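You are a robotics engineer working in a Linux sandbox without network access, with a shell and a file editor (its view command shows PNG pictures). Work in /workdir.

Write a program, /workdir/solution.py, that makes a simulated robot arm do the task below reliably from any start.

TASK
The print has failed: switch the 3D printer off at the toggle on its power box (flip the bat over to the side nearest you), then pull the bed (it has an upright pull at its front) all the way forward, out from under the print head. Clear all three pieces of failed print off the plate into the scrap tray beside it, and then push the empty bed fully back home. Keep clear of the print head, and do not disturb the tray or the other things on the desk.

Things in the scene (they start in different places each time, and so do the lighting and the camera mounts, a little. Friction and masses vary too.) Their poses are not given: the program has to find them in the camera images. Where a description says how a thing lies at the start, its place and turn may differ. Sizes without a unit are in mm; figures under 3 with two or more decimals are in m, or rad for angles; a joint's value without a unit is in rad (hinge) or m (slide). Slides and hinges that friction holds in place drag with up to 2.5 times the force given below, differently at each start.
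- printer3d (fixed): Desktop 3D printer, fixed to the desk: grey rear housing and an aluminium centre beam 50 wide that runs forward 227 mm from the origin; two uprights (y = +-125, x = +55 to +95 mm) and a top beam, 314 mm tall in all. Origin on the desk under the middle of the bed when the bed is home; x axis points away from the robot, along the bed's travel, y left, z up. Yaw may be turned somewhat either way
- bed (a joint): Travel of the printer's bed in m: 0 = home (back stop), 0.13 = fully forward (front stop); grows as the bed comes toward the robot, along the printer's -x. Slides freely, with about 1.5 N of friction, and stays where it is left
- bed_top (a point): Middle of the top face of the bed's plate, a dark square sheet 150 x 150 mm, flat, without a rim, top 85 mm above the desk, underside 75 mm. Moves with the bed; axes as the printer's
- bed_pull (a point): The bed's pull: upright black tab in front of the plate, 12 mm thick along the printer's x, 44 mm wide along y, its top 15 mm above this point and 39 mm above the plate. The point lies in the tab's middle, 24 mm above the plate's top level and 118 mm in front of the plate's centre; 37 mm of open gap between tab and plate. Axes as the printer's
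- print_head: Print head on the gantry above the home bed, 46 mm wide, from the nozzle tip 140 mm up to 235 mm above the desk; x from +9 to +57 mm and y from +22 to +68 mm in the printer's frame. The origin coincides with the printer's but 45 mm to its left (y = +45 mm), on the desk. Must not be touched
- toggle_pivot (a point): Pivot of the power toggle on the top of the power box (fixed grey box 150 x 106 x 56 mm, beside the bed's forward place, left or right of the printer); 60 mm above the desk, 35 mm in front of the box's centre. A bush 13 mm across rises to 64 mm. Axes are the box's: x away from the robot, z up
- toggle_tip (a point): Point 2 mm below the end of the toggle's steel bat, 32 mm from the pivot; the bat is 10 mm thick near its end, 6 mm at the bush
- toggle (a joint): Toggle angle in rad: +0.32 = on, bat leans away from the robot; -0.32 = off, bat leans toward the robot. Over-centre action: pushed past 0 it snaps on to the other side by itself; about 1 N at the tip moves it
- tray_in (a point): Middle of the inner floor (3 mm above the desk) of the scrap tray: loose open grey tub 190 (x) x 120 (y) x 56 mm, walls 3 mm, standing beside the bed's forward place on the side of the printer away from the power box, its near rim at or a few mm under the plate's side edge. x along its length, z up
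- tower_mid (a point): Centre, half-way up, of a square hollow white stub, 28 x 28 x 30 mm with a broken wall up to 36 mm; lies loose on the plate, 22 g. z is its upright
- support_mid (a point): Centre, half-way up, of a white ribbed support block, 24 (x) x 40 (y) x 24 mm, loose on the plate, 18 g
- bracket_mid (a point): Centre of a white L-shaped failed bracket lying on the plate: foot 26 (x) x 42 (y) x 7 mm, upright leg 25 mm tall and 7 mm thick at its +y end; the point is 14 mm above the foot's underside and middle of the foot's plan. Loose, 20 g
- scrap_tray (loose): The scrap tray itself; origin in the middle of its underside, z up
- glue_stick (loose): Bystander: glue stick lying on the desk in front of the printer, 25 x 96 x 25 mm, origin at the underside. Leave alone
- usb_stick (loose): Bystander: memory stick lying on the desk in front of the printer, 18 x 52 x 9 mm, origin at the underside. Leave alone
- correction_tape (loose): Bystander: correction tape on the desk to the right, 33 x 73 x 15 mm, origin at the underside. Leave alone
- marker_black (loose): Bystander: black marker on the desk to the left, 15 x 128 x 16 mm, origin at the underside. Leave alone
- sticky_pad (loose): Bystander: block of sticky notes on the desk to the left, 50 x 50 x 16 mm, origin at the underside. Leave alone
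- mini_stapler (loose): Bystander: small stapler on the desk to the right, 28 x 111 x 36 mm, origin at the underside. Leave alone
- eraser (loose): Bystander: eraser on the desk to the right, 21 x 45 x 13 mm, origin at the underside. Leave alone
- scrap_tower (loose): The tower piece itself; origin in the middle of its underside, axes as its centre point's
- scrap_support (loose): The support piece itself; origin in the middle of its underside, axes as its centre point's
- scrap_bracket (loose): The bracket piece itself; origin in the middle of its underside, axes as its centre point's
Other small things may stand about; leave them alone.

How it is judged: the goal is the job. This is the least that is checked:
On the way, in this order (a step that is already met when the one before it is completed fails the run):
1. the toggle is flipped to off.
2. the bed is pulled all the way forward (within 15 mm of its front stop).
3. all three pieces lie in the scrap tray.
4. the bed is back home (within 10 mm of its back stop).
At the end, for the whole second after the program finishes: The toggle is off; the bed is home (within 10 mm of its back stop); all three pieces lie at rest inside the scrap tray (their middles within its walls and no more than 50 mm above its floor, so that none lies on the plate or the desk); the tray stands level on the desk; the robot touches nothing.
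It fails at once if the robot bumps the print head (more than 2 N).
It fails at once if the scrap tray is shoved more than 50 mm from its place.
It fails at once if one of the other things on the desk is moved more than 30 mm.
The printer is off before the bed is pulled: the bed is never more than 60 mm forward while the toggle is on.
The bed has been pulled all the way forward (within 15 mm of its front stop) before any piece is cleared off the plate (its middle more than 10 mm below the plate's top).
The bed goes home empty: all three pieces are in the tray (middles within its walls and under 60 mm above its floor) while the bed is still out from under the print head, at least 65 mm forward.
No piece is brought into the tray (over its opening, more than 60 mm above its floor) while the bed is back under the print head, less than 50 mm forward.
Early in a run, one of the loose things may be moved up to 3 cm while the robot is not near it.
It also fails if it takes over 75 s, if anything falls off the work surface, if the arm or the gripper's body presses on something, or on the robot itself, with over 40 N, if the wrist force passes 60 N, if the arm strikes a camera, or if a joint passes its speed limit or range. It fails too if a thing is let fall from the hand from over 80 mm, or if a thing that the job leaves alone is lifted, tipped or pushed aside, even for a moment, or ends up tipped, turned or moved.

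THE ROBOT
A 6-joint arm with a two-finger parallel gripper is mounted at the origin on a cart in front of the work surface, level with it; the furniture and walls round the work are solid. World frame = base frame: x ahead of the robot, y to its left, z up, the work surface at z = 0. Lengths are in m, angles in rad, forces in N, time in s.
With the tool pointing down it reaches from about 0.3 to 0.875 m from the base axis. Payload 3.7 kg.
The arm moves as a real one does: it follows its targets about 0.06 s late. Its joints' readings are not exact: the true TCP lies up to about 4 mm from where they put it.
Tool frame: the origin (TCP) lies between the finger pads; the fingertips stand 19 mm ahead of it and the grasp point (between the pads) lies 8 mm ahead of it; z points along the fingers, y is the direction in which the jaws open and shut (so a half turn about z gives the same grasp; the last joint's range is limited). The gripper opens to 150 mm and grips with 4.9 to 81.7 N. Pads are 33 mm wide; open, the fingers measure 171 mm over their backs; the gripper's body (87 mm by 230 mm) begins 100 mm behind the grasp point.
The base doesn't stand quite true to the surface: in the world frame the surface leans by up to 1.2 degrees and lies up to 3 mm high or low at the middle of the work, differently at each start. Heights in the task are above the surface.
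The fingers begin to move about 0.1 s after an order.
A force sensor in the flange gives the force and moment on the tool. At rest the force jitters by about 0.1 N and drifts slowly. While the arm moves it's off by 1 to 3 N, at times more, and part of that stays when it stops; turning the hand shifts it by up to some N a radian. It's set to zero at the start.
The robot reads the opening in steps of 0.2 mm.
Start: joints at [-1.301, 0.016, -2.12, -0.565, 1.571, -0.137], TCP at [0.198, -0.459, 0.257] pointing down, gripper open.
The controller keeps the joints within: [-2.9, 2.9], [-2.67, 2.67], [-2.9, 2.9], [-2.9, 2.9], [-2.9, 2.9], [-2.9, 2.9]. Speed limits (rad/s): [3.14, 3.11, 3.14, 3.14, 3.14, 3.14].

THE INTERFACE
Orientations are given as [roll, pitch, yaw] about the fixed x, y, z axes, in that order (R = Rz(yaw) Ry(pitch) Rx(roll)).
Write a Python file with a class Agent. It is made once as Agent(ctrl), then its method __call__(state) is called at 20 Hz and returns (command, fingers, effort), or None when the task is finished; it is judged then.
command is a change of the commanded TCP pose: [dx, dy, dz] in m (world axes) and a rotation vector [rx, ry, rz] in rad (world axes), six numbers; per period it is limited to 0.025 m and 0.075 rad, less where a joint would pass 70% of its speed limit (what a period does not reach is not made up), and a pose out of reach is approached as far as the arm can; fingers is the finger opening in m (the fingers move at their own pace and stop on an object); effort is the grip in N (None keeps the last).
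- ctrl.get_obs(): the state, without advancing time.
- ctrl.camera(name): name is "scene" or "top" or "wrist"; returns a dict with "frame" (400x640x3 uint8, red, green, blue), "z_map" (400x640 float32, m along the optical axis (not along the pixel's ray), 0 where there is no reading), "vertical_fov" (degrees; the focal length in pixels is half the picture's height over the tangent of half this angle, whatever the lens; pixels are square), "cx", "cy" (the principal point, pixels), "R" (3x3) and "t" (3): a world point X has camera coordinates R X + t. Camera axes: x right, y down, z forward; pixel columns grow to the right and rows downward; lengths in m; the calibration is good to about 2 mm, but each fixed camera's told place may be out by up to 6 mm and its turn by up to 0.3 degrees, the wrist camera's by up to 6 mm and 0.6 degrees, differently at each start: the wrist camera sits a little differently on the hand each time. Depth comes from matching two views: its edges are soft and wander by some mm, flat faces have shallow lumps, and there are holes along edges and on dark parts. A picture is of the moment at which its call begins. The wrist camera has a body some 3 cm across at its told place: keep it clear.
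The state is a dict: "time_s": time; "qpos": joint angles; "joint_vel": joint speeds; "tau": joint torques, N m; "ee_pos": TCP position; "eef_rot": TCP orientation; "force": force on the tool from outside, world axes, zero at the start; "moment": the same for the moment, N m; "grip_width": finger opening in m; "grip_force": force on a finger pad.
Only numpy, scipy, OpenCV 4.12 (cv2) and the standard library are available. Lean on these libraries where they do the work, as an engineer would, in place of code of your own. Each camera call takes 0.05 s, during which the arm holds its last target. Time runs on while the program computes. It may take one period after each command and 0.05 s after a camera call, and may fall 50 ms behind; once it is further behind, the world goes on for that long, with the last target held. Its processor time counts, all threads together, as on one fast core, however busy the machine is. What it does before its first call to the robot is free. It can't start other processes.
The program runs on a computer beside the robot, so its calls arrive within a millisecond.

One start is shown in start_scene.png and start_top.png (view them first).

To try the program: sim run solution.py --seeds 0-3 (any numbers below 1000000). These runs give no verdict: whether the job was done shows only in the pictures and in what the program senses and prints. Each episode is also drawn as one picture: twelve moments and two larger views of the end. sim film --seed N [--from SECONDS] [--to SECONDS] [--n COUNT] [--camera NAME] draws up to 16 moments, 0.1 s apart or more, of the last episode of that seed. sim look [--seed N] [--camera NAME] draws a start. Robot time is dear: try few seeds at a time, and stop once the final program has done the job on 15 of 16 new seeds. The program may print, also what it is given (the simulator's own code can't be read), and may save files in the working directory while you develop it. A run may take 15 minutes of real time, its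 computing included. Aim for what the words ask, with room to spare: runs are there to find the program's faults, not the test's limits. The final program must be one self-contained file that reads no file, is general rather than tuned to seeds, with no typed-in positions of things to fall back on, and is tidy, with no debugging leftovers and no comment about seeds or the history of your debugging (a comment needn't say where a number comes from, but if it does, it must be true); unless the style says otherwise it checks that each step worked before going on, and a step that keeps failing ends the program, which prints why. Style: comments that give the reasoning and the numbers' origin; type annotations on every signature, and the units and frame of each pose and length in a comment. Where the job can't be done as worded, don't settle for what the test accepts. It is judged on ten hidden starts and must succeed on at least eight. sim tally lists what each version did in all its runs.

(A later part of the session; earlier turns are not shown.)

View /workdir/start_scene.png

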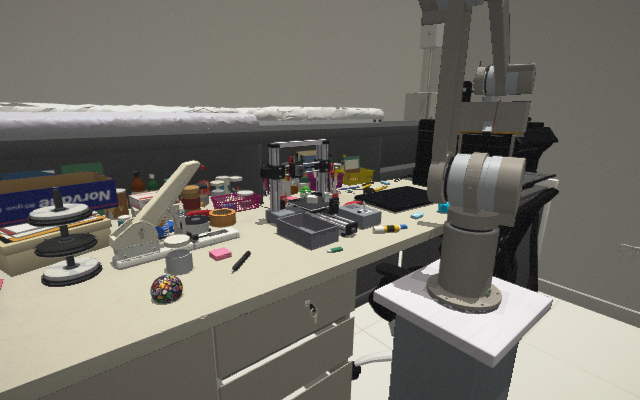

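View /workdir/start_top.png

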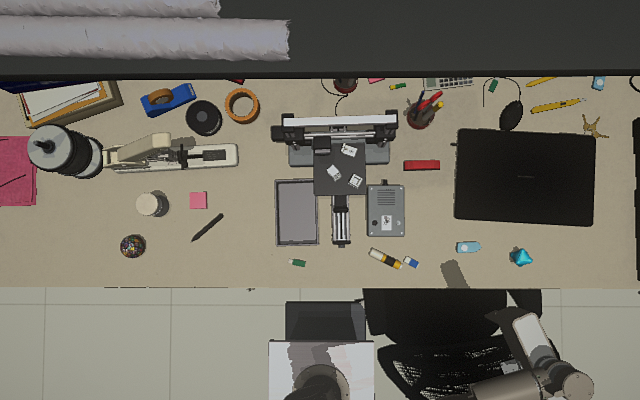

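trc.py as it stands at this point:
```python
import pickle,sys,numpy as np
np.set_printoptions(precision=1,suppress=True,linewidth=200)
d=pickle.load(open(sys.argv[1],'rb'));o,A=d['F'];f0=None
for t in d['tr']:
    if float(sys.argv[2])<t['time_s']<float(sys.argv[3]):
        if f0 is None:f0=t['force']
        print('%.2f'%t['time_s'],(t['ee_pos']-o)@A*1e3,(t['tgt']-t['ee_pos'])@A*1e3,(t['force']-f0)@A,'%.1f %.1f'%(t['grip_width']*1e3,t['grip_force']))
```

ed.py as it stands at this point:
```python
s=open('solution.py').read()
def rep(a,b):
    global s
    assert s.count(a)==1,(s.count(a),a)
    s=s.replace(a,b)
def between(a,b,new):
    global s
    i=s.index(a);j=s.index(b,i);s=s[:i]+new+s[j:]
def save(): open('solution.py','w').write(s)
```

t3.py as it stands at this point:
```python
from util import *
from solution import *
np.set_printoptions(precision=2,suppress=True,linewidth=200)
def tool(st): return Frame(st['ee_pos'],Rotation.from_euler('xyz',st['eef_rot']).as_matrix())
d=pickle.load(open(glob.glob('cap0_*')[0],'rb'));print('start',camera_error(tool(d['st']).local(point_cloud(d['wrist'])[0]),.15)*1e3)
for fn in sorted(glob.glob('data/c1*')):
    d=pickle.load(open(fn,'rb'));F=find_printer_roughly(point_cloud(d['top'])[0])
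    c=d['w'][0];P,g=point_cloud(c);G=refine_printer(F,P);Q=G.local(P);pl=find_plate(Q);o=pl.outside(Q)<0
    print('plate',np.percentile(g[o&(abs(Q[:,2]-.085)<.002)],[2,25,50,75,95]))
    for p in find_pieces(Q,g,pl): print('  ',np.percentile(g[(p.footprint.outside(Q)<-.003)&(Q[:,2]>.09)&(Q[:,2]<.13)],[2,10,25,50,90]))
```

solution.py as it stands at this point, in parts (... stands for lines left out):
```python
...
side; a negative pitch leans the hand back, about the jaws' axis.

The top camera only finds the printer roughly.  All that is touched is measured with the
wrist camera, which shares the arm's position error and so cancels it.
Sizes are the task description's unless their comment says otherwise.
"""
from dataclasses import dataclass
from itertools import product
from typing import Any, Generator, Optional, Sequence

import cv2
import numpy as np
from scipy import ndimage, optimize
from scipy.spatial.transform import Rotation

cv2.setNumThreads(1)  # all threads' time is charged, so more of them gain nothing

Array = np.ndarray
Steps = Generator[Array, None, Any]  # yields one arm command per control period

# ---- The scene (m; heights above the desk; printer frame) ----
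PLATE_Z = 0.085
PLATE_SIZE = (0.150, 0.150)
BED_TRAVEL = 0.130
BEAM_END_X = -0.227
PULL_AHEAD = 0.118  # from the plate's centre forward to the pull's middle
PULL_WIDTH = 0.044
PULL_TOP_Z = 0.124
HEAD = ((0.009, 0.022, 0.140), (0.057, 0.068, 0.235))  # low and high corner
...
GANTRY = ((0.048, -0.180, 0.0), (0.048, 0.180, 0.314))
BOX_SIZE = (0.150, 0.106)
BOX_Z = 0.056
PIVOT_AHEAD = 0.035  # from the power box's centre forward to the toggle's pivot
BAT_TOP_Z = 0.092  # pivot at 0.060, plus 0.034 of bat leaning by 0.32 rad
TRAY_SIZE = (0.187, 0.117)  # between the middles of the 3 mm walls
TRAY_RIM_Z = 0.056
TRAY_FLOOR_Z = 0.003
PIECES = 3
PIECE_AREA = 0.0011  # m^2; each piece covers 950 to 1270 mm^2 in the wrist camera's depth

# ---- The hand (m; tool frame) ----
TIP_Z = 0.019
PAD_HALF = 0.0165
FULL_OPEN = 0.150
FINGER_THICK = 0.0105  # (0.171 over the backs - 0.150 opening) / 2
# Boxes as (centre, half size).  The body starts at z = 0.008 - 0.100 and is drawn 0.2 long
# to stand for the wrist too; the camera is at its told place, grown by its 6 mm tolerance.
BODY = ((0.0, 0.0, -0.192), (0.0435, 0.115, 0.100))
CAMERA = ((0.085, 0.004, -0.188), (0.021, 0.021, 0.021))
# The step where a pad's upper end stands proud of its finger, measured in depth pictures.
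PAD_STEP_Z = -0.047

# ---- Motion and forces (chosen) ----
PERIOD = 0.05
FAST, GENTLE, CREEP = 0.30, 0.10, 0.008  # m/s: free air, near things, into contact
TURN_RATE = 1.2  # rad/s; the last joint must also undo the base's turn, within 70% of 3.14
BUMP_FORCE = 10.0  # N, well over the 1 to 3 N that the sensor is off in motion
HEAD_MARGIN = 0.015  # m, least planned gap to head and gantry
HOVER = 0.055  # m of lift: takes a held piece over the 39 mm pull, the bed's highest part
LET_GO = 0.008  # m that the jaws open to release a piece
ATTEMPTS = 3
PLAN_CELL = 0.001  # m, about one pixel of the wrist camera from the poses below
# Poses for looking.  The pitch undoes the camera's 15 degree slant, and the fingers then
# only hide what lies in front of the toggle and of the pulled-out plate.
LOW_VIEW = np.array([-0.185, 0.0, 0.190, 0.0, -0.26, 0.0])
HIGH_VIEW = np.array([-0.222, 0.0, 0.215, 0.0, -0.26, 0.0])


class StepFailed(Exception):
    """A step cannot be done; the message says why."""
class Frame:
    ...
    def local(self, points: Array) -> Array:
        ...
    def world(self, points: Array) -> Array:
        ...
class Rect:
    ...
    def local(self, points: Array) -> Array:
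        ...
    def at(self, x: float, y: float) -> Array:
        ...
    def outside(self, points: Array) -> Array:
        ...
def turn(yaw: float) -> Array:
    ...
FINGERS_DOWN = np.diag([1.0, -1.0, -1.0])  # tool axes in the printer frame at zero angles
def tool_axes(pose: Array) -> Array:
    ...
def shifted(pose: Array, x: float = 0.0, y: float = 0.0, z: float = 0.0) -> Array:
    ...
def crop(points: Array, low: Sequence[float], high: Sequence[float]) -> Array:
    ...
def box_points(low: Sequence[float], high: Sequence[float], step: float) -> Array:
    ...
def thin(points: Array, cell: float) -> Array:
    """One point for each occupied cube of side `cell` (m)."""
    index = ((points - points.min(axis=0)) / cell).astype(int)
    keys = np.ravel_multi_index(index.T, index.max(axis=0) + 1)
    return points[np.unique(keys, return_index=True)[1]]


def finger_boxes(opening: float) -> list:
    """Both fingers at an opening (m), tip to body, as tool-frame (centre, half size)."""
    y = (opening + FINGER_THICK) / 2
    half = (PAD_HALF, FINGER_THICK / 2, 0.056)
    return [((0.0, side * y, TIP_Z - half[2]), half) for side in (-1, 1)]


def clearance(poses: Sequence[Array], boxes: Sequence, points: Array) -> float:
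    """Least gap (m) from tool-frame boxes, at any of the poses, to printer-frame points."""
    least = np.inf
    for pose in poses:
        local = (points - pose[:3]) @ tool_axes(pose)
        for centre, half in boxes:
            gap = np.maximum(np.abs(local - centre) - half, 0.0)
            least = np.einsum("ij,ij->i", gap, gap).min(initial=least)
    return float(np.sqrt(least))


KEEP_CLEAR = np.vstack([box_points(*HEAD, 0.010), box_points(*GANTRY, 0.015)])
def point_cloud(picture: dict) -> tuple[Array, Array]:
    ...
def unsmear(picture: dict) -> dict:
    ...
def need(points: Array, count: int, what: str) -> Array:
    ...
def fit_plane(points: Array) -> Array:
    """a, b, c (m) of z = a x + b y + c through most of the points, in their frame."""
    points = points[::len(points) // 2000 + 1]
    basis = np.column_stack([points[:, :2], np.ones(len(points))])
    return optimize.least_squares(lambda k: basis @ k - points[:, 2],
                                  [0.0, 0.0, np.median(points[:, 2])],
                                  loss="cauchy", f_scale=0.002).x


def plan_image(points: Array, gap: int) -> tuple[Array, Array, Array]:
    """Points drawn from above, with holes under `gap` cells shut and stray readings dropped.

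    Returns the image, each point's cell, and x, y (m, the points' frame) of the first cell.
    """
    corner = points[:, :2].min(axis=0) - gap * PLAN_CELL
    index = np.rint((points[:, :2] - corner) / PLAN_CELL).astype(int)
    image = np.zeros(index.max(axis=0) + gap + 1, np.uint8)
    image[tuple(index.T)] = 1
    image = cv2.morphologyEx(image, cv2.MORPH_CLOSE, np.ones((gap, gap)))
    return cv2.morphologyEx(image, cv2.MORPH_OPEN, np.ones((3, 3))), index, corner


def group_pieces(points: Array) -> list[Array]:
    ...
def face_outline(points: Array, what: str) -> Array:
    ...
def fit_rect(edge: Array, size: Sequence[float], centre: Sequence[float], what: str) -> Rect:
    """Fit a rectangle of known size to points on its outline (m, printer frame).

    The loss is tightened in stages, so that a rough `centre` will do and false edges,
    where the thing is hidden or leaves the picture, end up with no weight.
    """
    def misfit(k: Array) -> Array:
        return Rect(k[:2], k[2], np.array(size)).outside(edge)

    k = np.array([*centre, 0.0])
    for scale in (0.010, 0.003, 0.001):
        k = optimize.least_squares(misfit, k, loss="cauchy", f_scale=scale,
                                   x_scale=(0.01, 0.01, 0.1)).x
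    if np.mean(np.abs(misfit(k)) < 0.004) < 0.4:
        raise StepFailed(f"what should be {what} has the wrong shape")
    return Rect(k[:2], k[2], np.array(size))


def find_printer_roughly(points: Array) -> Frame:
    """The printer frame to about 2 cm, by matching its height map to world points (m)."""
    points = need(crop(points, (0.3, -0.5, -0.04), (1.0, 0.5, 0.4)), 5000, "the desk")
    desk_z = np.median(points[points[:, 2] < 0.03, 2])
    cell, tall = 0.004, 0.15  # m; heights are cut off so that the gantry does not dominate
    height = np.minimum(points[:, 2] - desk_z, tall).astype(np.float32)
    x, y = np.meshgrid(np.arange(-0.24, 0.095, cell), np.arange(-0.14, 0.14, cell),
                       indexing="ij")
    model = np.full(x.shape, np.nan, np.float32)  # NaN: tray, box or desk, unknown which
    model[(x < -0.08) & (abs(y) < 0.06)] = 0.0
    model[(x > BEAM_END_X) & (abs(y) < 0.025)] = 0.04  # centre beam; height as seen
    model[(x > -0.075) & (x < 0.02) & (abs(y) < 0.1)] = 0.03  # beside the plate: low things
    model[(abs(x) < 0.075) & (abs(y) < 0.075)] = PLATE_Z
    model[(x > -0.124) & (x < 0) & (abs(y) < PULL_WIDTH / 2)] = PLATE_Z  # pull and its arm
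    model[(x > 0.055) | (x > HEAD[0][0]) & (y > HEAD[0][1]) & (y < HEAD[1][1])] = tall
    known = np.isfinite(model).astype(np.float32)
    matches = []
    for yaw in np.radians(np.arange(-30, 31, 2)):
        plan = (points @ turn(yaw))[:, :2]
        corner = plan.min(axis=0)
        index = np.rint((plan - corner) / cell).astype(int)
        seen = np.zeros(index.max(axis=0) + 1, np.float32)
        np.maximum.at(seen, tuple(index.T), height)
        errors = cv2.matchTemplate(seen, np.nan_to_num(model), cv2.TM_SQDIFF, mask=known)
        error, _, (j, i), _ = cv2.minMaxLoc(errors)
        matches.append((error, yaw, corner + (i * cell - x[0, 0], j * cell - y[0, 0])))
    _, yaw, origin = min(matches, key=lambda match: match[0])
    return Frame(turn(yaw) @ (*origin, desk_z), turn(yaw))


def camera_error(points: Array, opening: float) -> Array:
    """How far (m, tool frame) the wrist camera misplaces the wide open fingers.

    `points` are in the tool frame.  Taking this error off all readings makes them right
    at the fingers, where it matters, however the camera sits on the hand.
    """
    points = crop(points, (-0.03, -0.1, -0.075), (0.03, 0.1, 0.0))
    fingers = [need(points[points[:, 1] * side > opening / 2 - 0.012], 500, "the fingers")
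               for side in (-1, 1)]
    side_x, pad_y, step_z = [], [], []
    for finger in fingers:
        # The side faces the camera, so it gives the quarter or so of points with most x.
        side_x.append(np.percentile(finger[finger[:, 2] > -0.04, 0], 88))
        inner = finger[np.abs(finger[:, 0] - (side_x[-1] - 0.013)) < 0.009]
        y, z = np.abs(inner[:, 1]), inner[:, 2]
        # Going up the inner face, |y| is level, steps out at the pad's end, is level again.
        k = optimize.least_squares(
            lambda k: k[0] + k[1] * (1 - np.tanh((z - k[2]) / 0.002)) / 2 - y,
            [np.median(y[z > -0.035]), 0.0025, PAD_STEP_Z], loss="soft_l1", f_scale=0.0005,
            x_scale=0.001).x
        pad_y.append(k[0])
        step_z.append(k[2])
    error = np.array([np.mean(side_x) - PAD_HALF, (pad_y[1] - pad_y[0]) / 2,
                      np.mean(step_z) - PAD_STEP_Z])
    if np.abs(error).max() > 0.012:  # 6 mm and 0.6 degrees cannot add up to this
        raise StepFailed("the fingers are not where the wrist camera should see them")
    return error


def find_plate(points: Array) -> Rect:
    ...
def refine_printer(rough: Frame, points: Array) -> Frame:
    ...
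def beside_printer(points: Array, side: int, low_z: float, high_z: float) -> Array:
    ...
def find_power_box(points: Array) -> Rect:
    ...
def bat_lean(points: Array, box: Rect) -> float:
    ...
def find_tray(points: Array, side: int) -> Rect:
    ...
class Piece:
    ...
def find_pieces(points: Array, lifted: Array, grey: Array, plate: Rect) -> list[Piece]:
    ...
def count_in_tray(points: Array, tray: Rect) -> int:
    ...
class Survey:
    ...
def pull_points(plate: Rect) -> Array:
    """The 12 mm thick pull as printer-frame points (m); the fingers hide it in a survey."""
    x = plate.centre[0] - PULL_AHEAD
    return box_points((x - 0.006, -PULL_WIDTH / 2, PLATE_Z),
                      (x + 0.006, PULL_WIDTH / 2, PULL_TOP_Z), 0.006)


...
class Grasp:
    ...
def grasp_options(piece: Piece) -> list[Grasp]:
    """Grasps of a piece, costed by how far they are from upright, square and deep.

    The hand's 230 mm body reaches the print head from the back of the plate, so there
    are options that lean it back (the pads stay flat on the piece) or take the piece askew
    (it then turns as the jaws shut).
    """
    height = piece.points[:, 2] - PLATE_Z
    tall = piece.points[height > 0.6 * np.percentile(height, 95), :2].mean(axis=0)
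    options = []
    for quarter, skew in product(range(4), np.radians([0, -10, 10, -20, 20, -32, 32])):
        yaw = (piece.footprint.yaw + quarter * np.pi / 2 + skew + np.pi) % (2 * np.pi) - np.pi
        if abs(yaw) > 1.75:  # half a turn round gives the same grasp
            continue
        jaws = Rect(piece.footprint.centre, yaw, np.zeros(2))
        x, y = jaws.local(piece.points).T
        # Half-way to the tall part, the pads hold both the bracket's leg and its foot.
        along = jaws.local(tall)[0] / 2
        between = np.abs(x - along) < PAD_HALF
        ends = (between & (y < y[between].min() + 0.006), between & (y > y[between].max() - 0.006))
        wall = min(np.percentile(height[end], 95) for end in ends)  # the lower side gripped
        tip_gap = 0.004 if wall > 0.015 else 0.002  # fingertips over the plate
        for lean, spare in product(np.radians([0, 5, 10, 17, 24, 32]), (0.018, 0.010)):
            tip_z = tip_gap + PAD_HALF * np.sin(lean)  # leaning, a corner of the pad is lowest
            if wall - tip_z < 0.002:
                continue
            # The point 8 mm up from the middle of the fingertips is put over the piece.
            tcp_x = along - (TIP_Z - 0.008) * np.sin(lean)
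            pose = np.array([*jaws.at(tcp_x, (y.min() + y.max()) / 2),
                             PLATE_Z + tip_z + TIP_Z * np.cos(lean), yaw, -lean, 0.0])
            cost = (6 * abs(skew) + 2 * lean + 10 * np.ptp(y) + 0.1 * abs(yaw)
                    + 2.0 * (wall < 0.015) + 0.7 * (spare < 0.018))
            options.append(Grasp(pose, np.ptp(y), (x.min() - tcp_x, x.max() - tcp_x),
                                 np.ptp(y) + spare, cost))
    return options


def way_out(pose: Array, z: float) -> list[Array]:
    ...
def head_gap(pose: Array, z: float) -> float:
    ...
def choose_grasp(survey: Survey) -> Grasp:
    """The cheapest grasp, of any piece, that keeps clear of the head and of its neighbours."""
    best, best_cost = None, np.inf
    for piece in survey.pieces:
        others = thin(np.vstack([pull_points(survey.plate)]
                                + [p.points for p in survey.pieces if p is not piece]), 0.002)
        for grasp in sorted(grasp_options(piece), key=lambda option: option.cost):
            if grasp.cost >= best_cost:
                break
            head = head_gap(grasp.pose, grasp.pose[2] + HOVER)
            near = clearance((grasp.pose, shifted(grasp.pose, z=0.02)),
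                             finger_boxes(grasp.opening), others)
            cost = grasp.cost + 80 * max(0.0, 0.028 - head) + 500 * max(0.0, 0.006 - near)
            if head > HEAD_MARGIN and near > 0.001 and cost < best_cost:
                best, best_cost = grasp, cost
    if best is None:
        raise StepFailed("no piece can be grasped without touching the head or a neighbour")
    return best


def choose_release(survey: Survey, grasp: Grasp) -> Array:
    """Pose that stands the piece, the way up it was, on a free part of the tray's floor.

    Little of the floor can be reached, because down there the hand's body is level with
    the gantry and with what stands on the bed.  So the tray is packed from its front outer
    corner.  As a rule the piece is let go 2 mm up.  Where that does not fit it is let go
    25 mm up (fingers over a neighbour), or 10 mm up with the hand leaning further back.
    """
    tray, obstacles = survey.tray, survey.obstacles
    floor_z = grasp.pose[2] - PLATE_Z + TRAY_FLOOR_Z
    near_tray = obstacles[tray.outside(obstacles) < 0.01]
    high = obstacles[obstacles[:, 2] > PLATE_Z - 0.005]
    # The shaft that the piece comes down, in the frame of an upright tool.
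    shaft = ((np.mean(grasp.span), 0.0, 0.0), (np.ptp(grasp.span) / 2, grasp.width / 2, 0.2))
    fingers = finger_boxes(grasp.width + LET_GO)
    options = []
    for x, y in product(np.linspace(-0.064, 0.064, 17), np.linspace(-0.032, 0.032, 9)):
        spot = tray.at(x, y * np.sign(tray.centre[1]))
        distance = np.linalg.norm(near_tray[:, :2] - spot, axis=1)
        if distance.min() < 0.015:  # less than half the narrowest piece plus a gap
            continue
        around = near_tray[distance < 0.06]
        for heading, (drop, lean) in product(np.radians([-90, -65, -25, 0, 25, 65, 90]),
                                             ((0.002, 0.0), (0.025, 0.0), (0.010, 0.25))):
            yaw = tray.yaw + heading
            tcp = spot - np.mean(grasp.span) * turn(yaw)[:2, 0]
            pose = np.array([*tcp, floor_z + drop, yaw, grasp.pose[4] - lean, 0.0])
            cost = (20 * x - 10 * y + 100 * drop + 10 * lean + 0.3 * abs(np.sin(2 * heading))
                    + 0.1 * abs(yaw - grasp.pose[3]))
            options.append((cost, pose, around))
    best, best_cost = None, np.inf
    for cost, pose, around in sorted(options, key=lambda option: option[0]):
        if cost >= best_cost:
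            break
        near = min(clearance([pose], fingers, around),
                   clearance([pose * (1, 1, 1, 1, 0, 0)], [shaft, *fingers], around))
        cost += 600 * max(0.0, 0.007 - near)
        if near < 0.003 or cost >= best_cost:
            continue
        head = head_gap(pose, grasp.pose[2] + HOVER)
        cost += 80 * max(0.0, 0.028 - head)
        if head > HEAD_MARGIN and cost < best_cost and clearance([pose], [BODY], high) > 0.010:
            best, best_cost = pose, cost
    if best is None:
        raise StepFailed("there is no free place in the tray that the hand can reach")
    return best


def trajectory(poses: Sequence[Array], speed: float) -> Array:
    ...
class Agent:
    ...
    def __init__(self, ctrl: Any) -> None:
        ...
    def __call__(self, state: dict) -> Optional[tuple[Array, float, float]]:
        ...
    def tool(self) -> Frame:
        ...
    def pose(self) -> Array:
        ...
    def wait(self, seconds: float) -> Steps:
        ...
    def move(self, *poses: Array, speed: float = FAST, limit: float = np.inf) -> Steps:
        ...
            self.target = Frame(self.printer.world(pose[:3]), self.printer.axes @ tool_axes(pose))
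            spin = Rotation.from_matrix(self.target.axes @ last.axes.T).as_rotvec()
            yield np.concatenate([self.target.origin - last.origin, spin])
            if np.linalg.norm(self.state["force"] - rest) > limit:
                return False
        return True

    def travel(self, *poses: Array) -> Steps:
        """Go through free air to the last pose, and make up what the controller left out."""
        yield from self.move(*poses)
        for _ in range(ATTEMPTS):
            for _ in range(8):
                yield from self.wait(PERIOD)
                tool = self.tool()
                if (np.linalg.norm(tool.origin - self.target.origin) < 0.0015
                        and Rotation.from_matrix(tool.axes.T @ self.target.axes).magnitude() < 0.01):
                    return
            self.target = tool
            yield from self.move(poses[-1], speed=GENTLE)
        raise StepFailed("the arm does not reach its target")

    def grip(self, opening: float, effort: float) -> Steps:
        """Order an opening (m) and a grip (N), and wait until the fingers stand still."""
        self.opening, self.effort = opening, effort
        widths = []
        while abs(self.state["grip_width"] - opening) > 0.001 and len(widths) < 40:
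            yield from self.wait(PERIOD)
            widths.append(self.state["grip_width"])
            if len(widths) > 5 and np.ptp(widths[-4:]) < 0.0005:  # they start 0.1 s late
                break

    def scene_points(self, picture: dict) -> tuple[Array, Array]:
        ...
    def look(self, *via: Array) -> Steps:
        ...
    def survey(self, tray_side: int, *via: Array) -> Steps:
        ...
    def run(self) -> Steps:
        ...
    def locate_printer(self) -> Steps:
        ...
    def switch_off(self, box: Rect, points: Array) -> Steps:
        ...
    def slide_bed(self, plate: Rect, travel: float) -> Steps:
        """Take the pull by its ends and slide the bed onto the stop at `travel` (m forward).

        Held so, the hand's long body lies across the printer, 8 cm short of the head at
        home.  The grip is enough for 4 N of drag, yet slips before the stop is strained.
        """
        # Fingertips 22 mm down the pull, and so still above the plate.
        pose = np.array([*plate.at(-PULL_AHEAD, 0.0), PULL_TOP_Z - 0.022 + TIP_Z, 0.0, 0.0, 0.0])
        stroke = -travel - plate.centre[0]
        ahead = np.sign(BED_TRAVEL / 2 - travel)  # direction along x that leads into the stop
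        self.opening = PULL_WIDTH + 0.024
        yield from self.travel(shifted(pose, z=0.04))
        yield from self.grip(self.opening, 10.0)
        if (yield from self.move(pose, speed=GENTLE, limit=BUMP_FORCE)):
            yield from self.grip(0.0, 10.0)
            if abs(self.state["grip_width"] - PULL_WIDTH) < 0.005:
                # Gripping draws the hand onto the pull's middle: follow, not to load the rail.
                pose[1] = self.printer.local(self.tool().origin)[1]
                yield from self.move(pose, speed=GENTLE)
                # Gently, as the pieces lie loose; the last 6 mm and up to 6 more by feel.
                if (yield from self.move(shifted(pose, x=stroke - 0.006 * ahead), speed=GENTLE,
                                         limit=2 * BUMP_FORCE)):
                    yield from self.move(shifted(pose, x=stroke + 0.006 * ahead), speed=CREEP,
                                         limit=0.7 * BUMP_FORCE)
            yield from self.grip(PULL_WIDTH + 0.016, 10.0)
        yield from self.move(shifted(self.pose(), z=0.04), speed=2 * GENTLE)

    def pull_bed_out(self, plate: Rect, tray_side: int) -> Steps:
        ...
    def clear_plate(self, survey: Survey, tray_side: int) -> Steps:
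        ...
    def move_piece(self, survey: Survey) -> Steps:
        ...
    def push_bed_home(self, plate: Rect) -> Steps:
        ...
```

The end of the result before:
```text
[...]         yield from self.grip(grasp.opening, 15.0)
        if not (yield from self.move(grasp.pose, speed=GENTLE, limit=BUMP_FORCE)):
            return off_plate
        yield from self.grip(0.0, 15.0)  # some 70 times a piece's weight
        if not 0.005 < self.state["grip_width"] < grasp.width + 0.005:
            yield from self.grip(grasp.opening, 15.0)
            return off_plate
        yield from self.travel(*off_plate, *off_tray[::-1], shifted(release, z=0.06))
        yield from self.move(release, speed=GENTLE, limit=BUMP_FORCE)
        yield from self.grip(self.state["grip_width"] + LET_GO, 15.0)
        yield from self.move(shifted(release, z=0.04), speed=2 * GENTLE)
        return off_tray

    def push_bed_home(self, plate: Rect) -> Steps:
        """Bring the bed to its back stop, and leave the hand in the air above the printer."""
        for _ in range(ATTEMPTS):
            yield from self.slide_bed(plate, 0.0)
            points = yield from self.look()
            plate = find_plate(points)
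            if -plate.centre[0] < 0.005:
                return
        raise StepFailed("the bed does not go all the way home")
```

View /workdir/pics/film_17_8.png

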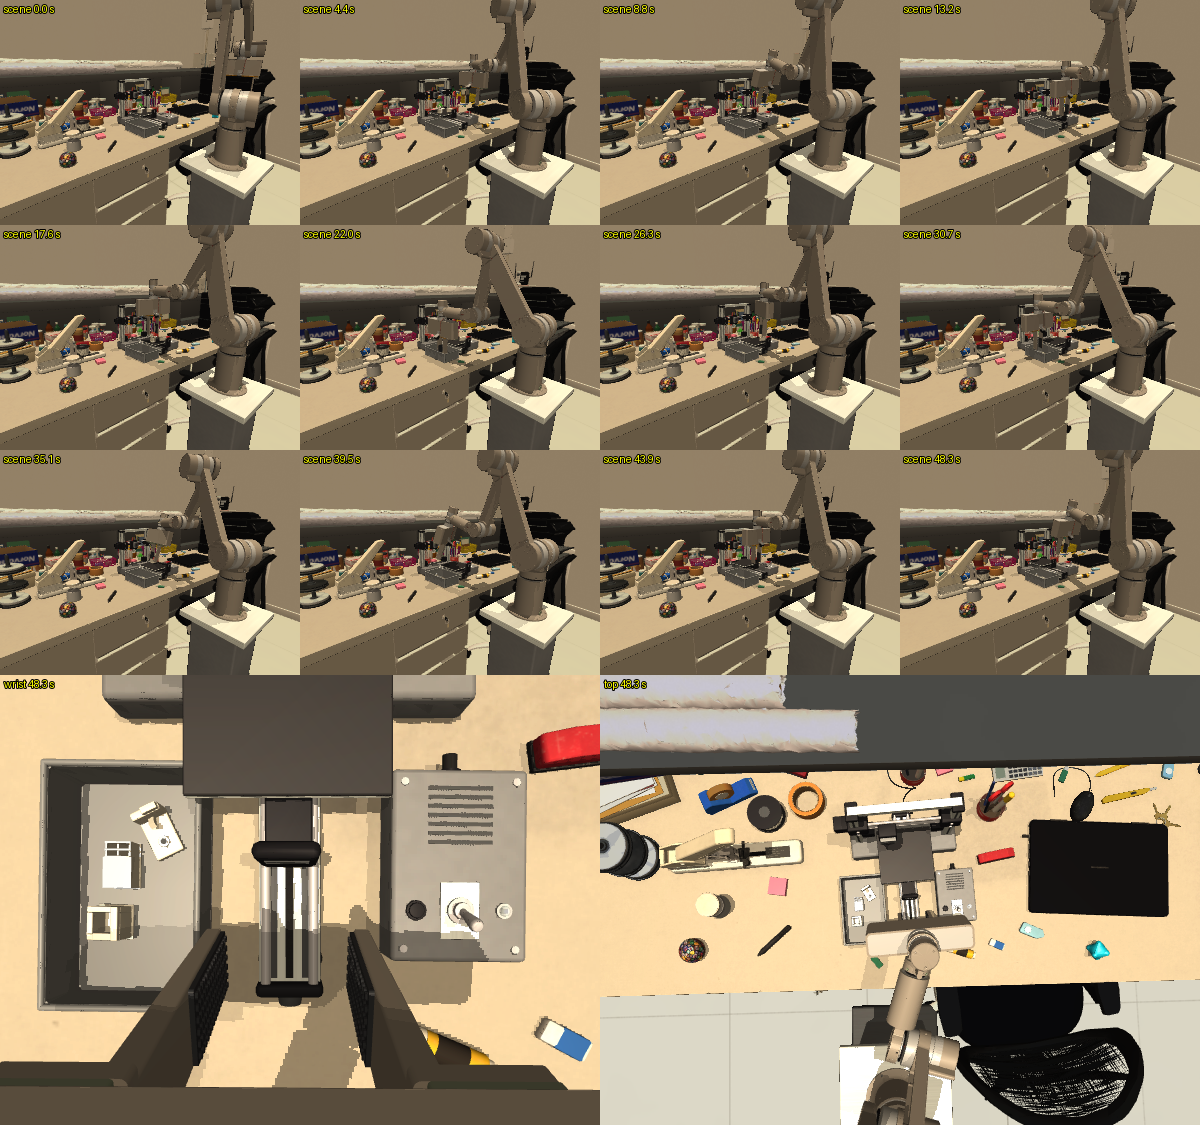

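```bash
cd /workdir; python3 trc.py data/r_686_-50.pkl 35.3 36.2; echo; python3 trc.py data/r_661_-51.pkl 35.6 36.6; python3 - <<'E'
from ed import *
between("    def travel(","    def grip(",'''    def on_target(self, tolerance: float) -> bool:
        """Whether the TCP, and a point 0.15 m from it, are within `tolerance` (m) of target."""
        tool = self.tool()
        angle = Rotation.from_matrix(tool.axes.T @ self.target.axes).magnitude()
        return max(np.linalg.norm(tool.origin - self.target.origin), 0.15 * angle) < tolerance

    def travel(self, *poses: Array) -> Steps:
        """Go through free air to the last pose and settle there.

        The arm was seen to rest up to 2 mm off its target for a while, so only a miss of
        twice that is taken as motion that the controller dropped, and is made up.
        """
        yield from self.move(*poses)
        for _ in range(ATTEMPTS):
            for _ in range(8):
                yield HOLD
                if self.on_target(0.0015):
                    break
            if self.on_target(0.004):
                return
            self.target = self.tool()
            yield from self.move(poses[-1], speed=GENTLE)
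        raise StepFailed("the arm does not reach its target")

''')
between("    def wait(","    def move(","")
rep("yield from self.wait(PERIOD)","yield HOLD")
rep("PERIOD = 0.05\n","PERIOD = 0.05  # s, at the controller's 20 Hz\nHOLD = np.zeros(6)  # the command that keeps the target\n")
rep("from itertools import product\n","from itertools import product\nfrom operator import attrgetter, itemgetter\n")
rep("key=lambda match: match[0]","key=itemgetter(0)")
rep("key=lambda option: option[0]","key=itemgetter(0)")
rep("key=lambda option: option.cost",'key=attrgetter("cost")')
between("    basis = np.column_stack","\n\ndef plan_image",'''
    def misfit(k: Array) -> Array:
        return points[:, :2] @ k[:2] + k[2] - points[:, 2]

    return optimize.least_squares(misfit, [0.0, 0.0, np.median(points[:, 2])],
                                  loss="cauchy", f_scale=0.002).x
''')
between("def camera_error","    if np.abs(error).max()",'''def finger_landmark(finger: Array) -> Array:
    """The upper corner of a pad, on the camera's side, from its finger's points (m, tool frame)."""
    # The finger's side faces the camera, so it gives the quarter or so of points with most x.
    side_x = np.percentile(finger[finger[:, 2] > -0.04, 0], 88)
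    _, y, z = finger[np.abs(finger[:, 0] - (side_x - 0.013)) < 0.009].T

    def misfit(k: Array) -> Array:
        # Up the inner face y stays at k[0], then steps out by k[1] where the pad ends, at k[2].
        return k[0] + k[1] * (1 - np.tanh((z - k[2]) / 0.002)) / 2 - y

    guess = [np.median(y[z > -0.035]), np.copysign(0.0025, y[0]), PAD_STEP_Z]
    pad_y, _, step_z = optimize.least_squares(misfit, guess, loss="soft_l1", f_scale=0.0005,
                                              x_scale=0.001).x
    return np.array([side_x, pad_y, step_z])


def camera_error(points: Array, opening: float) -> Array:
    """How far (m, tool frame) the wrist camera misplaces the fingers at a wide opening (m).

    `points` are in the tool frame.  Taking this error off all readings makes them right
    at the fingers, where it matters, however the camera sits on the hand.
    """
    points = crop(points, (-0.03, -0.1, -0.075), (0.03, 0.1, 0.0))
    fingers = [need(points[points[:, 1] * side > opening / 2 - 0.012], 500, "the fingers")
               for side in (-1, 1)]
    error = np.mean([finger_landmark(f) for f in fingers], axis=0) - (PAD_HALF, 0.0, PAD_STEP_Z)
''')
rep("HEAD_MARGIN = 0.015  # m, least planned gap to head and gantry\n","HEAD_MARGIN = 0.015  # m, least planned gap to head and gantry: some 4 times the TCP's error\nHEAD_COMFORT = 0.028  # m; a smaller gap than this counts against a plan\n")
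rep("cost = grasp.cost + 80 * max(0.0, 0.028 - head) + 500 * max(0.0, 0.006 - near)","cost = grasp.cost + 150 * max(0, HEAD_COMFORT - head) + 500 * max(0, 0.006 - near)")
rep("80 * max(0.0, 0.028 - head)","80 * max(0.0, HEAD_COMFORT - head)")
rep("            cost = (6 * abs(skew)","            # Chosen weights: rather lean than skew, and rather either than grip a low foot.\n            cost = (6 * abs(skew)")
rep("            cost = (20 * x","            # Chosen weights: a longer fall or more lean costs about the tray's whole length.\n            cost = (20 * x")
rep('''# Poses for looking.  The pitch undoes the camera's 15 degree slant, and the fingers then
# only hide what lies in front of the toggle and of the pulled-out plate.''','''# Poses (printer frame) for looking.  The pitch undoes the camera's 15 degree slant.  The low
# one shows the toggle and the home plate's front, the high one the tray and pulled-out plate.''')
rep("def finger_boxes(opening: float) -> list:","def finger_boxes(opening: float) -> list[Box]:")
rep("boxes: Sequence, points","boxes: Sequence[Box], points")
rep("Array = np.ndarray\n","Array = np.ndarray\nBox = tuple[Sequence[float], Sequence[float]]  # centre and half size (m, tool frame)\n")
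rep("# Boxes as (centre, half size).  The body starts at z = 0.008 - 0.100 and is drawn 0.2 long\n# to stand","# Boxes round the hand.  The body starts at z = 0.008 - 0.100 and is drawn 0.2 long\n# to stand")
rep("The grip is enough for 4 N of drag, yet slips before the stop is strained.","A light grip is enough for 4 N of drag and limits the load on rail and stops.")
rep("the fingers hide it in a survey","the fingers hide part of it")
save()
E
grep -n lambda solution.py; awk 'length>100' solution.py; sed -n 308,595p solution.py; OPENBLAS_NUM_THREADS=1 python3 mc.py | grep -v "'k'"; python3 t3.py 2>&1 | head -1
```

```text
35.34 [-83.8 -27.8 112.2] [-0.7  0.3 -0.2] [0. 0. 0.] 25.6 15.0
35.39 [-83.8 -27.8 112.3] [-0.7  0.3 -0.3] [ 0.3 -0.2 -0.2] 25.6 15.0
35.44 [-83.8 -27.8 112.3] [-0.7  0.4 -0.3] [ 0.7 -0.2 -0.2] 25.6 15.0
35.49 [-83.8 -27.9 112.4] [-0.7  0.4  0.2] [ 0.3  0.1 -0.6] 25.6 15.0
35.54 [-83.7 -27.9 112.9] [-0.8  0.4  2. ] [ 1.  -0.3 -0.6] 25.6 15.0
35.59 [-84.2 -27.7 114.6] [-0.3  0.2  6. ] [ 0.8 -0.5 -1.9] 25.6 15.0
35.64 [-84.9 -27.4 118.9] [ 0.3 -0.1 10.9] [ 0.7 -0.3 -2.8] 25.6 15.0
35.69 [-85.5 -27.2 127. ] [-0.3 -0.3 14.2] [-0.2  0.1 -3.9] 25.6 15.0
35.74 [-86.2 -27.4 138.4] [-3.1 -0.1 13.7] [ 0.9  0.  -1.8] 25.6 15.0
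35.79 [-88.1 -27.8 151.1] [-8.1  0.3  9.2] [ 2.7 -0.   0.2] 25.6 15.0
35.84 [-92.6 -28.5 162.3] [-13.7   1.2   2.6] [ 3.2 -0.7  1.4] 25.6 15.0
35.89 [-100.8  -28.9  169.3] [-17.    2.6  -2.7] [ 4.3 -1.4  2.4] 25.6 15.0
35.94 [-112.5  -27.9  171.6] [-15.5   4.1  -4.6] [ 2.  -1.5  0.4] 25.6 15.0
35.99 [-124.   -25.5  171.3] [-11.    6.3  -4.3] [ 0.8 -1.5  0. ] 25.6 15.0
36.04 [-132.6  -21.1  170.3] [-6.   8.5 -3.4] [-0.6 -1.1 -0.5] 25.6 15.0
36.09 [-137.3  -15.1  169.8] [-2.5 10.4 -2.8] [-0.6 -3.  -0.7] 25.6 15.0
36.14 [-138.9   -7.7  169.6] [-1.1 11.5 -2.7] [-1.2 -3.6 -1.7] 25.6 15.0
36.19 [-139.     0.8  169.5] [-1.  11.7 -2.5] [-0.1 -2.7 -0.2] 25.6 15.0

35.61 [-139.2  -86.9  166.6] [-0.8 -3.6 -2.2] [0. 0. 0.] 28.0 15.0
35.66 [-139.2  -89.7  166.6] [-0.8 -3.6 -2.2] [-0.8 -0.4 -0.1] 28.0 15.0
35.71 [-139.2  -92.6  166.6] [-0.8 -3.6 -2.2] [-1.  -1.1 -0.8] 28.0 15.0
35.76 [-139.2  -95.5  166.6] [-0.8 -3.7 -2.2] [-0.4 -0.6 -1.8] 28.0 15.0
35.81 [-139.2  -98.3  166.6] [-0.8 -3.6 -2.2] [-0.  -0.9 -1.5] 28.0 15.0
35.86 [-139.2 -101.2  166.6] [-0.8 -3.6 -2.2] [-0.7 -1.7 -0. ] 28.0 15.0
35.91 [-139.1 -104.1  166.6] [-0.6 -3.6 -2.2] [-0.6 -2.1 -0.5] 28.0 15.0
35.96 [-138.8 -106.9  166.6] [ 0.8 -3.4 -2.2] [-0.3 -1.6 -0.8] 28.0 15.0
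36.01 [-137.3 -109.4  166.6] [ 3.7 -2.8 -2.2] [-1.8 -2.6 -1.7] 28.0 15.0
36.06 [-133.5 -111.5  166.7] [ 7.4 -2.1 -2.6] [-2.2 -1.8 -1.7] 28.0 15.0
36.11 [-126.4 -113.4  166.7] [10.1 -0.9 -4.2] [-1.7 -3.3  1. ] 28.0 15.0
36.16 [-116.3 -114.8  166.2] [ 9.7  0.2 -7.6] [ 0.1 -4.6  1.8] 28.0 15.0
36.21 [-105.5 -115.5  163.4] [  6.2   0.9 -12.4] [-1.  -3.8  3.3] 28.0 15.0
36.26 [ -96.8 -115.7  157. ] [  1.4   1.1 -17.1] [ 0.5 -3.1  3. ] 28.0 15.0
36.31 [ -91.6 -115.7  146.7] [ -2.4   1.1 -19.9] [ 0.6 -4.   2.1] 28.0 15.0
36.36 [ -89.8 -115.6  133.1] [ -3.8   0.9 -19.6] [ 1.5 -1.8  0.6] 28.0 15.0
36.41 [ -90.8 -115.2  118.3] [ -2.9   0.6 -15.7] [ 1.6 -2.2 -0.6] 28.0 15.0
36.46 [ -92.8 -114.8  104.8] [-0.9  0.1 -9.7] [-0.  -3.5 -1.8] 28.0 15.0
36.51 [ -94.4 -114.4   94.9] [ 0.7 -0.2 -3.8] [-0.2 -2.7 -1.4] 28.0 15.0
36.56 [ -95.  -114.3   89.5] [ 1.3 -0.3  0.1] [-0.2 -3.4 -2. ] 28.0 15.0
            raise StepFailed(f"the plate is empty but only {survey.in_tray} pieces show in the tray")
        index = np.rint((plan - corner) / cell).astype(int)
        seen = np.zeros(index.max(axis=0) + 1, np.float32)
        np.maximum.at(seen, tuple(index.T), height)
        errors = cv2.matchTemplate(seen, np.nan_to_num(model), cv2.TM_SQDIFF, mask=known)
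        error, _, (j, i), _ = cv2.minMaxLoc(errors)
        matches.append((error, yaw, corner + (i * cell - x[0, 0], j * cell - y[0, 0])))
    _, yaw, origin = min(matches, key=itemgetter(0))
    return Frame(turn(yaw) @ (*origin, desk_z), turn(yaw))


def finger_landmark(finger: Array) -> Array:
    """The upper corner of a pad, on the camera's side, from its finger's points (m, tool frame)."""
    # The finger's side faces the camera, so it gives the quarter or so of points with most x.
    side_x = np.percentile(finger[finger[:, 2] > -0.04, 0], 88)
    _, y, z = finger[np.abs(finger[:, 0] - (side_x - 0.013)) < 0.009].T

    def misfit(k: Array) -> Array:
        # Up the inner face y stays at k[0], then steps out by k[1] where the pad ends, at k[2].
        return k[0] + k[1] * (1 - np.tanh((z - k[2]) / 0.002)) / 2 - y

    guess = [np.median(y[z > -0.035]), np.copysign(0.0025, y[0]), PAD_STEP_Z]
    pad_y, _, step_z = optimize.least_squares(misfit, guess, loss="soft_l1", f_scale=0.0005,
                                              x_scale=0.001).x
    return np.array([side_x, pad_y, step_z])


def camera_error(points: Array, opening: float) -> Array:
    """How far (m, tool frame) the wrist camera misplaces the fingers at a wide opening (m).

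    `points` are in the tool frame.  Taking this error off all readings makes them right
    at the fingers, where it matters, however the camera sits on the hand.
    """
    points = crop(points, (-0.03, -0.1, -0.075), (0.03, 0.1, 0.0))
    fingers = [need(points[points[:, 1] * side > opening / 2 - 0.012], 500, "the fingers")
               for side in (-1, 1)]
    error = np.mean([finger_landmark(f) for f in fingers], axis=0) - (PAD_HALF, 0.0, PAD_STEP_Z)
    if np.abs(error).max() > 0.012:  # 6 mm and 0.6 degrees cannot add up to this
        raise StepFailed("the fingers are not where the wrist camera should see them")
    return error


def find_plate(points: Array) -> Rect:
    """The plate among printer-frame points (m); its front edge must be in view."""
    edge = face_outline(crop(points, (-0.24, -0.11, PLATE_Z - 0.005),
                             (0.11, 0.11, PLATE_Z + 0.005)), "the plate")
    edge = edge[edge[:, 0] < edge[:, 0].max() - 0.015]  # the back may be the picture's border
    guess = (edge[:, 0].min() + PLATE_SIZE[0] / 2, (edge[:, 1].min() + edge[:, 1].max()) / 2)
    return fit_rect(edge, PLATE_SIZE, guess, "the plate")


def refine_printer(rough: Frame, points: Array) -> Frame:
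    """The printer frame from the wrist camera's world points (m), the bed being near home.

    The desk gives height and lean, the plate gives y and yaw.  The bed need not start on
    its stop, so x is taken from the end of the fixed centre beam.
    """
    desk = crop(rough.local(points), (-0.30, -0.28, -0.025), (0.0, 0.28, 0.025))
    a, b, c = fit_plane(need(desk, 2000, "the desk"))
    lean = Rotation.from_rotvec([b, -a, 0.0]).as_matrix()
    level = Frame(rough.world(np.array([0.0, 0.0, c])), rough.axes @ lean)
    plate = find_plate(level.local(points))
    bed = Frame(level.world(np.array([*plate.centre, 0.0])), level.axes @ turn(plate.yaw))
    beam = crop(bed.local(points), (-0.26, -0.022, 0.032), (-0.14, 0.022, 0.06))
    beam = need(beam[np.abs(beam[:, 1]) > 0.012], 200, "the centre beam")  # not its end knob
    end_x = np.sort(beam[:, 0])[20]  # about one row of pixels in, past any stray readings
    return Frame(bed.world(np.array([end_x - BEAM_END_X, 0.0, 0.0])), bed.axes)


def beside_printer(points: Array, side: int, low_z: float, high_z: float) -> Array:
    """Printer-frame points (m) in a band of height, left (+1) or right (-1) of the beam."""
    y = sorted((side * 0.055, side * 0.27))
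    return crop(points, (-0.30, y[0], low_z), (-0.005, y[1], high_z))


def find_power_box(points: Array) -> Rect:
    """The power box among printer-frame points (m): as high as the tray, but with a lid."""
    lid = max((beside_printer(points, side, BOX_Z - 0.005, BOX_Z + 0.005) for side in (-1, 1)),
              key=len)
    edge = face_outline(lid, "the power box")
    return fit_rect(edge, BOX_SIZE, (edge.min(axis=0) + edge.max(axis=0)) / 2, "the power box")


def bat_lean(points: Array, box: Rect) -> float:
    """How far (m) the bat's end is behind its pivot: +0.010 when on, -0.010 when off."""
    local = np.column_stack([box.local(points) + (PIVOT_AHEAD, 0.0), points[:, 2]])
    bat = need(crop(local, (-0.025, -0.015, 0.074), (0.025, 0.015, BAT_TOP_Z + 0.01)),
               10, "the toggle's bat")
    return float(np.median(bat[bat[:, 2] > np.percentile(bat[:, 2], 95) - 0.005, 0]))


def find_tray(points: Array, side: int) -> Rect:
    """The tray, from the top of its walls: higher than any piece inside (0.003 + 0.036)."""
    rim = need(beside_printer(points, side, 0.043, TRAY_RIM_Z + 0.006), 300, "the tray")
    rim = thin(rim * (1, 1, 0), 0.002)
    return fit_rect(rim, TRAY_SIZE, np.percentile(rim[:, :2], (5, 95), axis=0).mean(axis=0),
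                    "the tray")


@dataclass
class Piece:
    """A piece on the plate: its points (m, printer frame) and its footprint."""
    points: Array
    footprint: Rect


def find_pieces(points: Array, lifted: Array, grey: Array, plate: Rect) -> list[Piece]:
    """Pieces on the plate, from printer-frame points (m), plain and unsmeared (`lifted`).

    A point counts if it is raised and its grey well above the plate's (about twice, even
    in shadow), or if it is so high that its colour does not matter.
    """
    dark = np.median(grey[(plate.outside(lifted) < 0) & (np.abs(lifted[:, 2] - PLATE_Z) < 0.003)])
    raised = np.vstack([lifted[(lifted[:, 2] > PLATE_Z + 0.004) & (grey > 1.5 * dark)],
                        points[points[:, 2] > PLATE_Z + 0.018]])
    pieces = []
    # A piece may overhang the edge; the pull, 37 mm off, is left out.
    for group in group_pieces(raised[plate.outside(raised) < 0.02]):
        centre, size, degrees = cv2.minAreaRect(group[:, :2].astype(np.float32) * 1000)
        pieces.append(Piece(group, Rect(np.array(centre) / 1000, np.radians(degrees),
                                        np.array(size) / 1000)))
    return pieces


def count_in_tray(points: Array, tray: Rect) -> int:
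    """Number of pieces on the tray's floor, among printer-frame points (m)."""
    inside = points[(tray.outside(points) < -0.007) & (points[:, 2] > TRAY_FLOOR_Z + 0.004)
                    & (points[:, 2] < 0.05)]
    return len(group_pieces(inside))


@dataclass
class Survey:
    """One look at the pulled-out bed and the tray (m, printer frame)."""
    plate: Rect
    tray: Rect
    pieces: list[Piece]
    in_tray: int
    obstacles: Array  # all that stands up from the desk or from the tray's floor


def pull_points(plate: Rect) -> Array:
    """The 12 mm thick pull as printer-frame points (m); the fingers hide part of it."""
    x = plate.centre[0] - PULL_AHEAD
    return box_points((x - 0.006, -PULL_WIDTH / 2, PLATE_Z),
                      (x + 0.006, PULL_WIDTH / 2, PULL_TOP_Z), 0.006)


# ======================================================================== planning

@dataclass
class Grasp:
    """A way to take a piece.  Lengths in m; `pose` is in the printer frame."""
    pose: Array
    width: float  # the piece between the jaws
    span: tuple[float, float]  # the piece's ends from the TCP, level and across the jaws
    opening: float
    cost: float


def grasp_options(piece: Piece) -> list[Grasp]:
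    """Grasps of a piece, costed by how far they are from upright, square and deep.

    The hand's 230 mm body reaches the print head from the back of the plate, so there
    are options that lean it back (the pads stay flat on the piece) or take the piece askew
    (it then turns as the jaws shut).
    """
    height = piece.points[:, 2] - PLATE_Z
    tall = piece.points[height > 0.6 * np.percentile(height, 95), :2].mean(axis=0)
    options = []
    for quarter, skew in product(range(4), np.radians([0, -10, 10, -20, 20, -32, 32])):
        yaw = (piece.footprint.yaw + quarter * np.pi / 2 + skew + np.pi) % (2 * np.pi) - np.pi
        if abs(yaw) > 1.75:  # half a turn round gives the same grasp
            continue
        jaws = Rect(piece.footprint.centre, yaw, np.zeros(2))
        x, y = jaws.local(piece.points).T
        # Half-way to the tall part, the pads hold both the bracket's leg and its foot.
        along = jaws.local(tall)[0] / 2
        between = np.abs(x - along) < PAD_HALF
        ends = (between & (y < y[between].min() + 0.006), between & (y > y[between].max() - 0.006))
        wall = min(np.percentile(height[end], 95) for end in ends)  # the lower side gripped
        tip_gap = 0.004 if wall > 0.015 else 0.002  # fingertips over the plate
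        for lean, spare in product(np.radians([0, 5, 10, 17, 24, 32]), (0.018, 0.010)):
            tip_z = tip_gap + PAD_HALF * np.sin(lean)  # leaning, a corner of the pad is lowest
            if wall - tip_z < 0.002:
                continue
            # The point 8 mm up from the middle of the fingertips is put over the piece.
            tcp_x = along - (TIP_Z - 0.008) * np.sin(lean)
            pose = np.array([*jaws.at(tcp_x, (y.min() + y.max()) / 2),
                             PLATE_Z + tip_z + TIP_Z * np.cos(lean), yaw, -lean, 0.0])
            # Chosen weights: rather lean than skew, and rather either than grip a low foot.
            cost = (6 * abs(skew) + 2 * lean + 10 * np.ptp(y) + 0.1 * abs(yaw)
                    + 2.0 * (wall < 0.015) + 0.7 * (spare < 0.018))
            options.append(Grasp(pose, np.ptp(y), (x.min() - tcp_x, x.max() - tcp_x),
                                 np.ptp(y) + spare, cost))
    return options


def way_out(pose: Array, z: float) -> list[Array]:
    """Poses up to the height z (m), then forward to where the hand can turn freely.

    The body's corners sweep a radius of 0.123 m: from x = -0.14 they miss the head by 26 mm.
    """
    above = shifted(pose, z=z - pose[2])
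    return [above, shifted(above, x=min(0.0, -0.14 - pose[0]))]


def head_gap(pose: Array, z: float) -> float:
    """Least gap (m) from the hand to head and gantry, from a pose up to the height z (m)."""
    return clearance(np.linspace(pose, way_out(pose, z)[0], 3), (BODY, CAMERA), KEEP_CLEAR)


def choose_grasp(survey: Survey) -> Grasp:
    """The cheapest grasp, of any piece, that keeps clear of the head and of its neighbours."""
    best, best_cost = None, np.inf
    for piece in survey.pieces:
        others = thin(np.vstack([pull_points(survey.plate)]
                                + [p.points for p in survey.pieces if p is not piece]), 0.002)
        for grasp in sorted(grasp_options(piece), key=attrgetter("cost")):
            if grasp.cost >= best_cost:
                break
            head = head_gap(grasp.pose, grasp.pose[2] + HOVER)
            near = clearance((grasp.pose, shifted(grasp.pose, z=0.02)),
                             finger_boxes(grasp.opening), others)
            cost = grasp.cost + 150 * max(0, HEAD_COMFORT - head) + 500 * max(0, 0.006 - near)
            if head > HEAD_MARGIN and near > 0.001 and cost < best_cost:
                best, best_cost = grasp, cost
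    if best is None:
        raise StepFailed("no piece can be grasped without touching the head or a neighbour")
    return best


def choose_release(survey: Survey, grasp: Grasp) -> Array:
    """Pose that stands the piece, the way up it was, on a free part of the tray's floor.

    Little of the floor can be reached, because down there the hand's body is level with
    the gantry and with what stands on the bed.  So the tray is packed from its front outer
    corner.  As a rule the piece is let go 2 mm up.  Where that does not fit it is let go
    25 mm up (fingers over a neighbour), or 10 mm up with the hand leaning further back.
    """
    tray, obstacles = survey.tray, survey.obstacles
    floor_z = grasp.pose[2] - PLATE_Z + TRAY_FLOOR_Z
    near_tray = obstacles[tray.outside(obstacles) < 0.01]
    high = obstacles[obstacles[:, 2] > PLATE_Z - 0.005]
    # The shaft that the piece comes down, in the frame of an upright tool.
    shaft = ((np.mean(grasp.span), 0.0, 0.0), (np.ptp(grasp.span) / 2, grasp.width / 2, 0.2))
    fingers = finger_boxes(grasp.width + LET_GO)
    options = []
    for x, y in product(np.linspace(-0.064, 0.064, 17), np.linspace(-0.032, 0.032, 9)):
        spot = tray.at(x, y * np.sign(tray.centre[1]))
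        distance = np.linalg.norm(near_tray[:, :2] - spot, axis=1)
        if distance.min() < 0.015:  # less than half the narrowest piece plus a gap
            continue
        around = near_tray[distance < 0.06]
        for heading, (drop, lean) in product(np.radians([-90, -65, -25, 0, 25, 65, 90]),
                                             ((0.002, 0.0), (0.025, 0.0), (0.010, 0.25))):
            yaw = tray.yaw + heading
            tcp = spot - np.mean(grasp.span) * turn(yaw)[:2, 0]
            pose = np.array([*tcp, floor_z + drop, yaw, grasp.pose[4] - lean, 0.0])
            # Chosen weights: a longer fall or more lean costs about the tray's whole length.
            cost = (20 * x - 10 * y + 100 * drop + 10 * lean + 0.3 * abs(np.sin(2 * heading))
                    + 0.1 * abs(yaw - grasp.pose[3]))
            options.append((cost, pose, around))
    best, best_cost = None, np.inf
    for cost, pose, around in sorted(options, key=itemgetter(0)):
        if cost >= best_cost:
            break
        near = min(clearance([pose], fingers, around),
                   clearance([pose * (1, 1, 1, 1, 0, 0)], [shaft, *fingers], around))
        cost += 600 * max(0.0, 0.007 - near)
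        if near < 0.003 or cost >= best_cost:
            continue
        head = head_gap(pose, grasp.pose[2] + HOVER)
        cost += 80 * max(0.0, HEAD_COMFORT - head)
        if head > HEAD_MARGIN and cost < best_cost and clearance([pose], [BODY], high) > 0.010:
            best, best_cost = pose, cost
    if best is None:
        raise StepFailed("there is no free place in the tray that the hand can reach")
    return best


def trajectory(poses: Sequence[Array], speed: float) -> Array:
    """One pose a period along straight legs through the poses, at `speed` (m/s) at most.

    Smoothing over 0.3 s eases the start and the stop and rounds corners by about 1 cm.
    """
    poses = np.array(poses)
    legs = np.diff(poses, axis=0)
    seconds = np.maximum(np.linalg.norm(legs[:, :3], axis=1) / speed,
there is no free place in the tray that the hand can reach [-0.11496819 -0.10397831] [(2, array([-0.174, -0.016]), -1.15)]
('drop', np.float64(0.002)) 587
('drop', np.float64(0.01)) 4
('drop', np.float64(0.025)) 8
0.1931147575378418
start [-3.55  0.79 -1.59]
```

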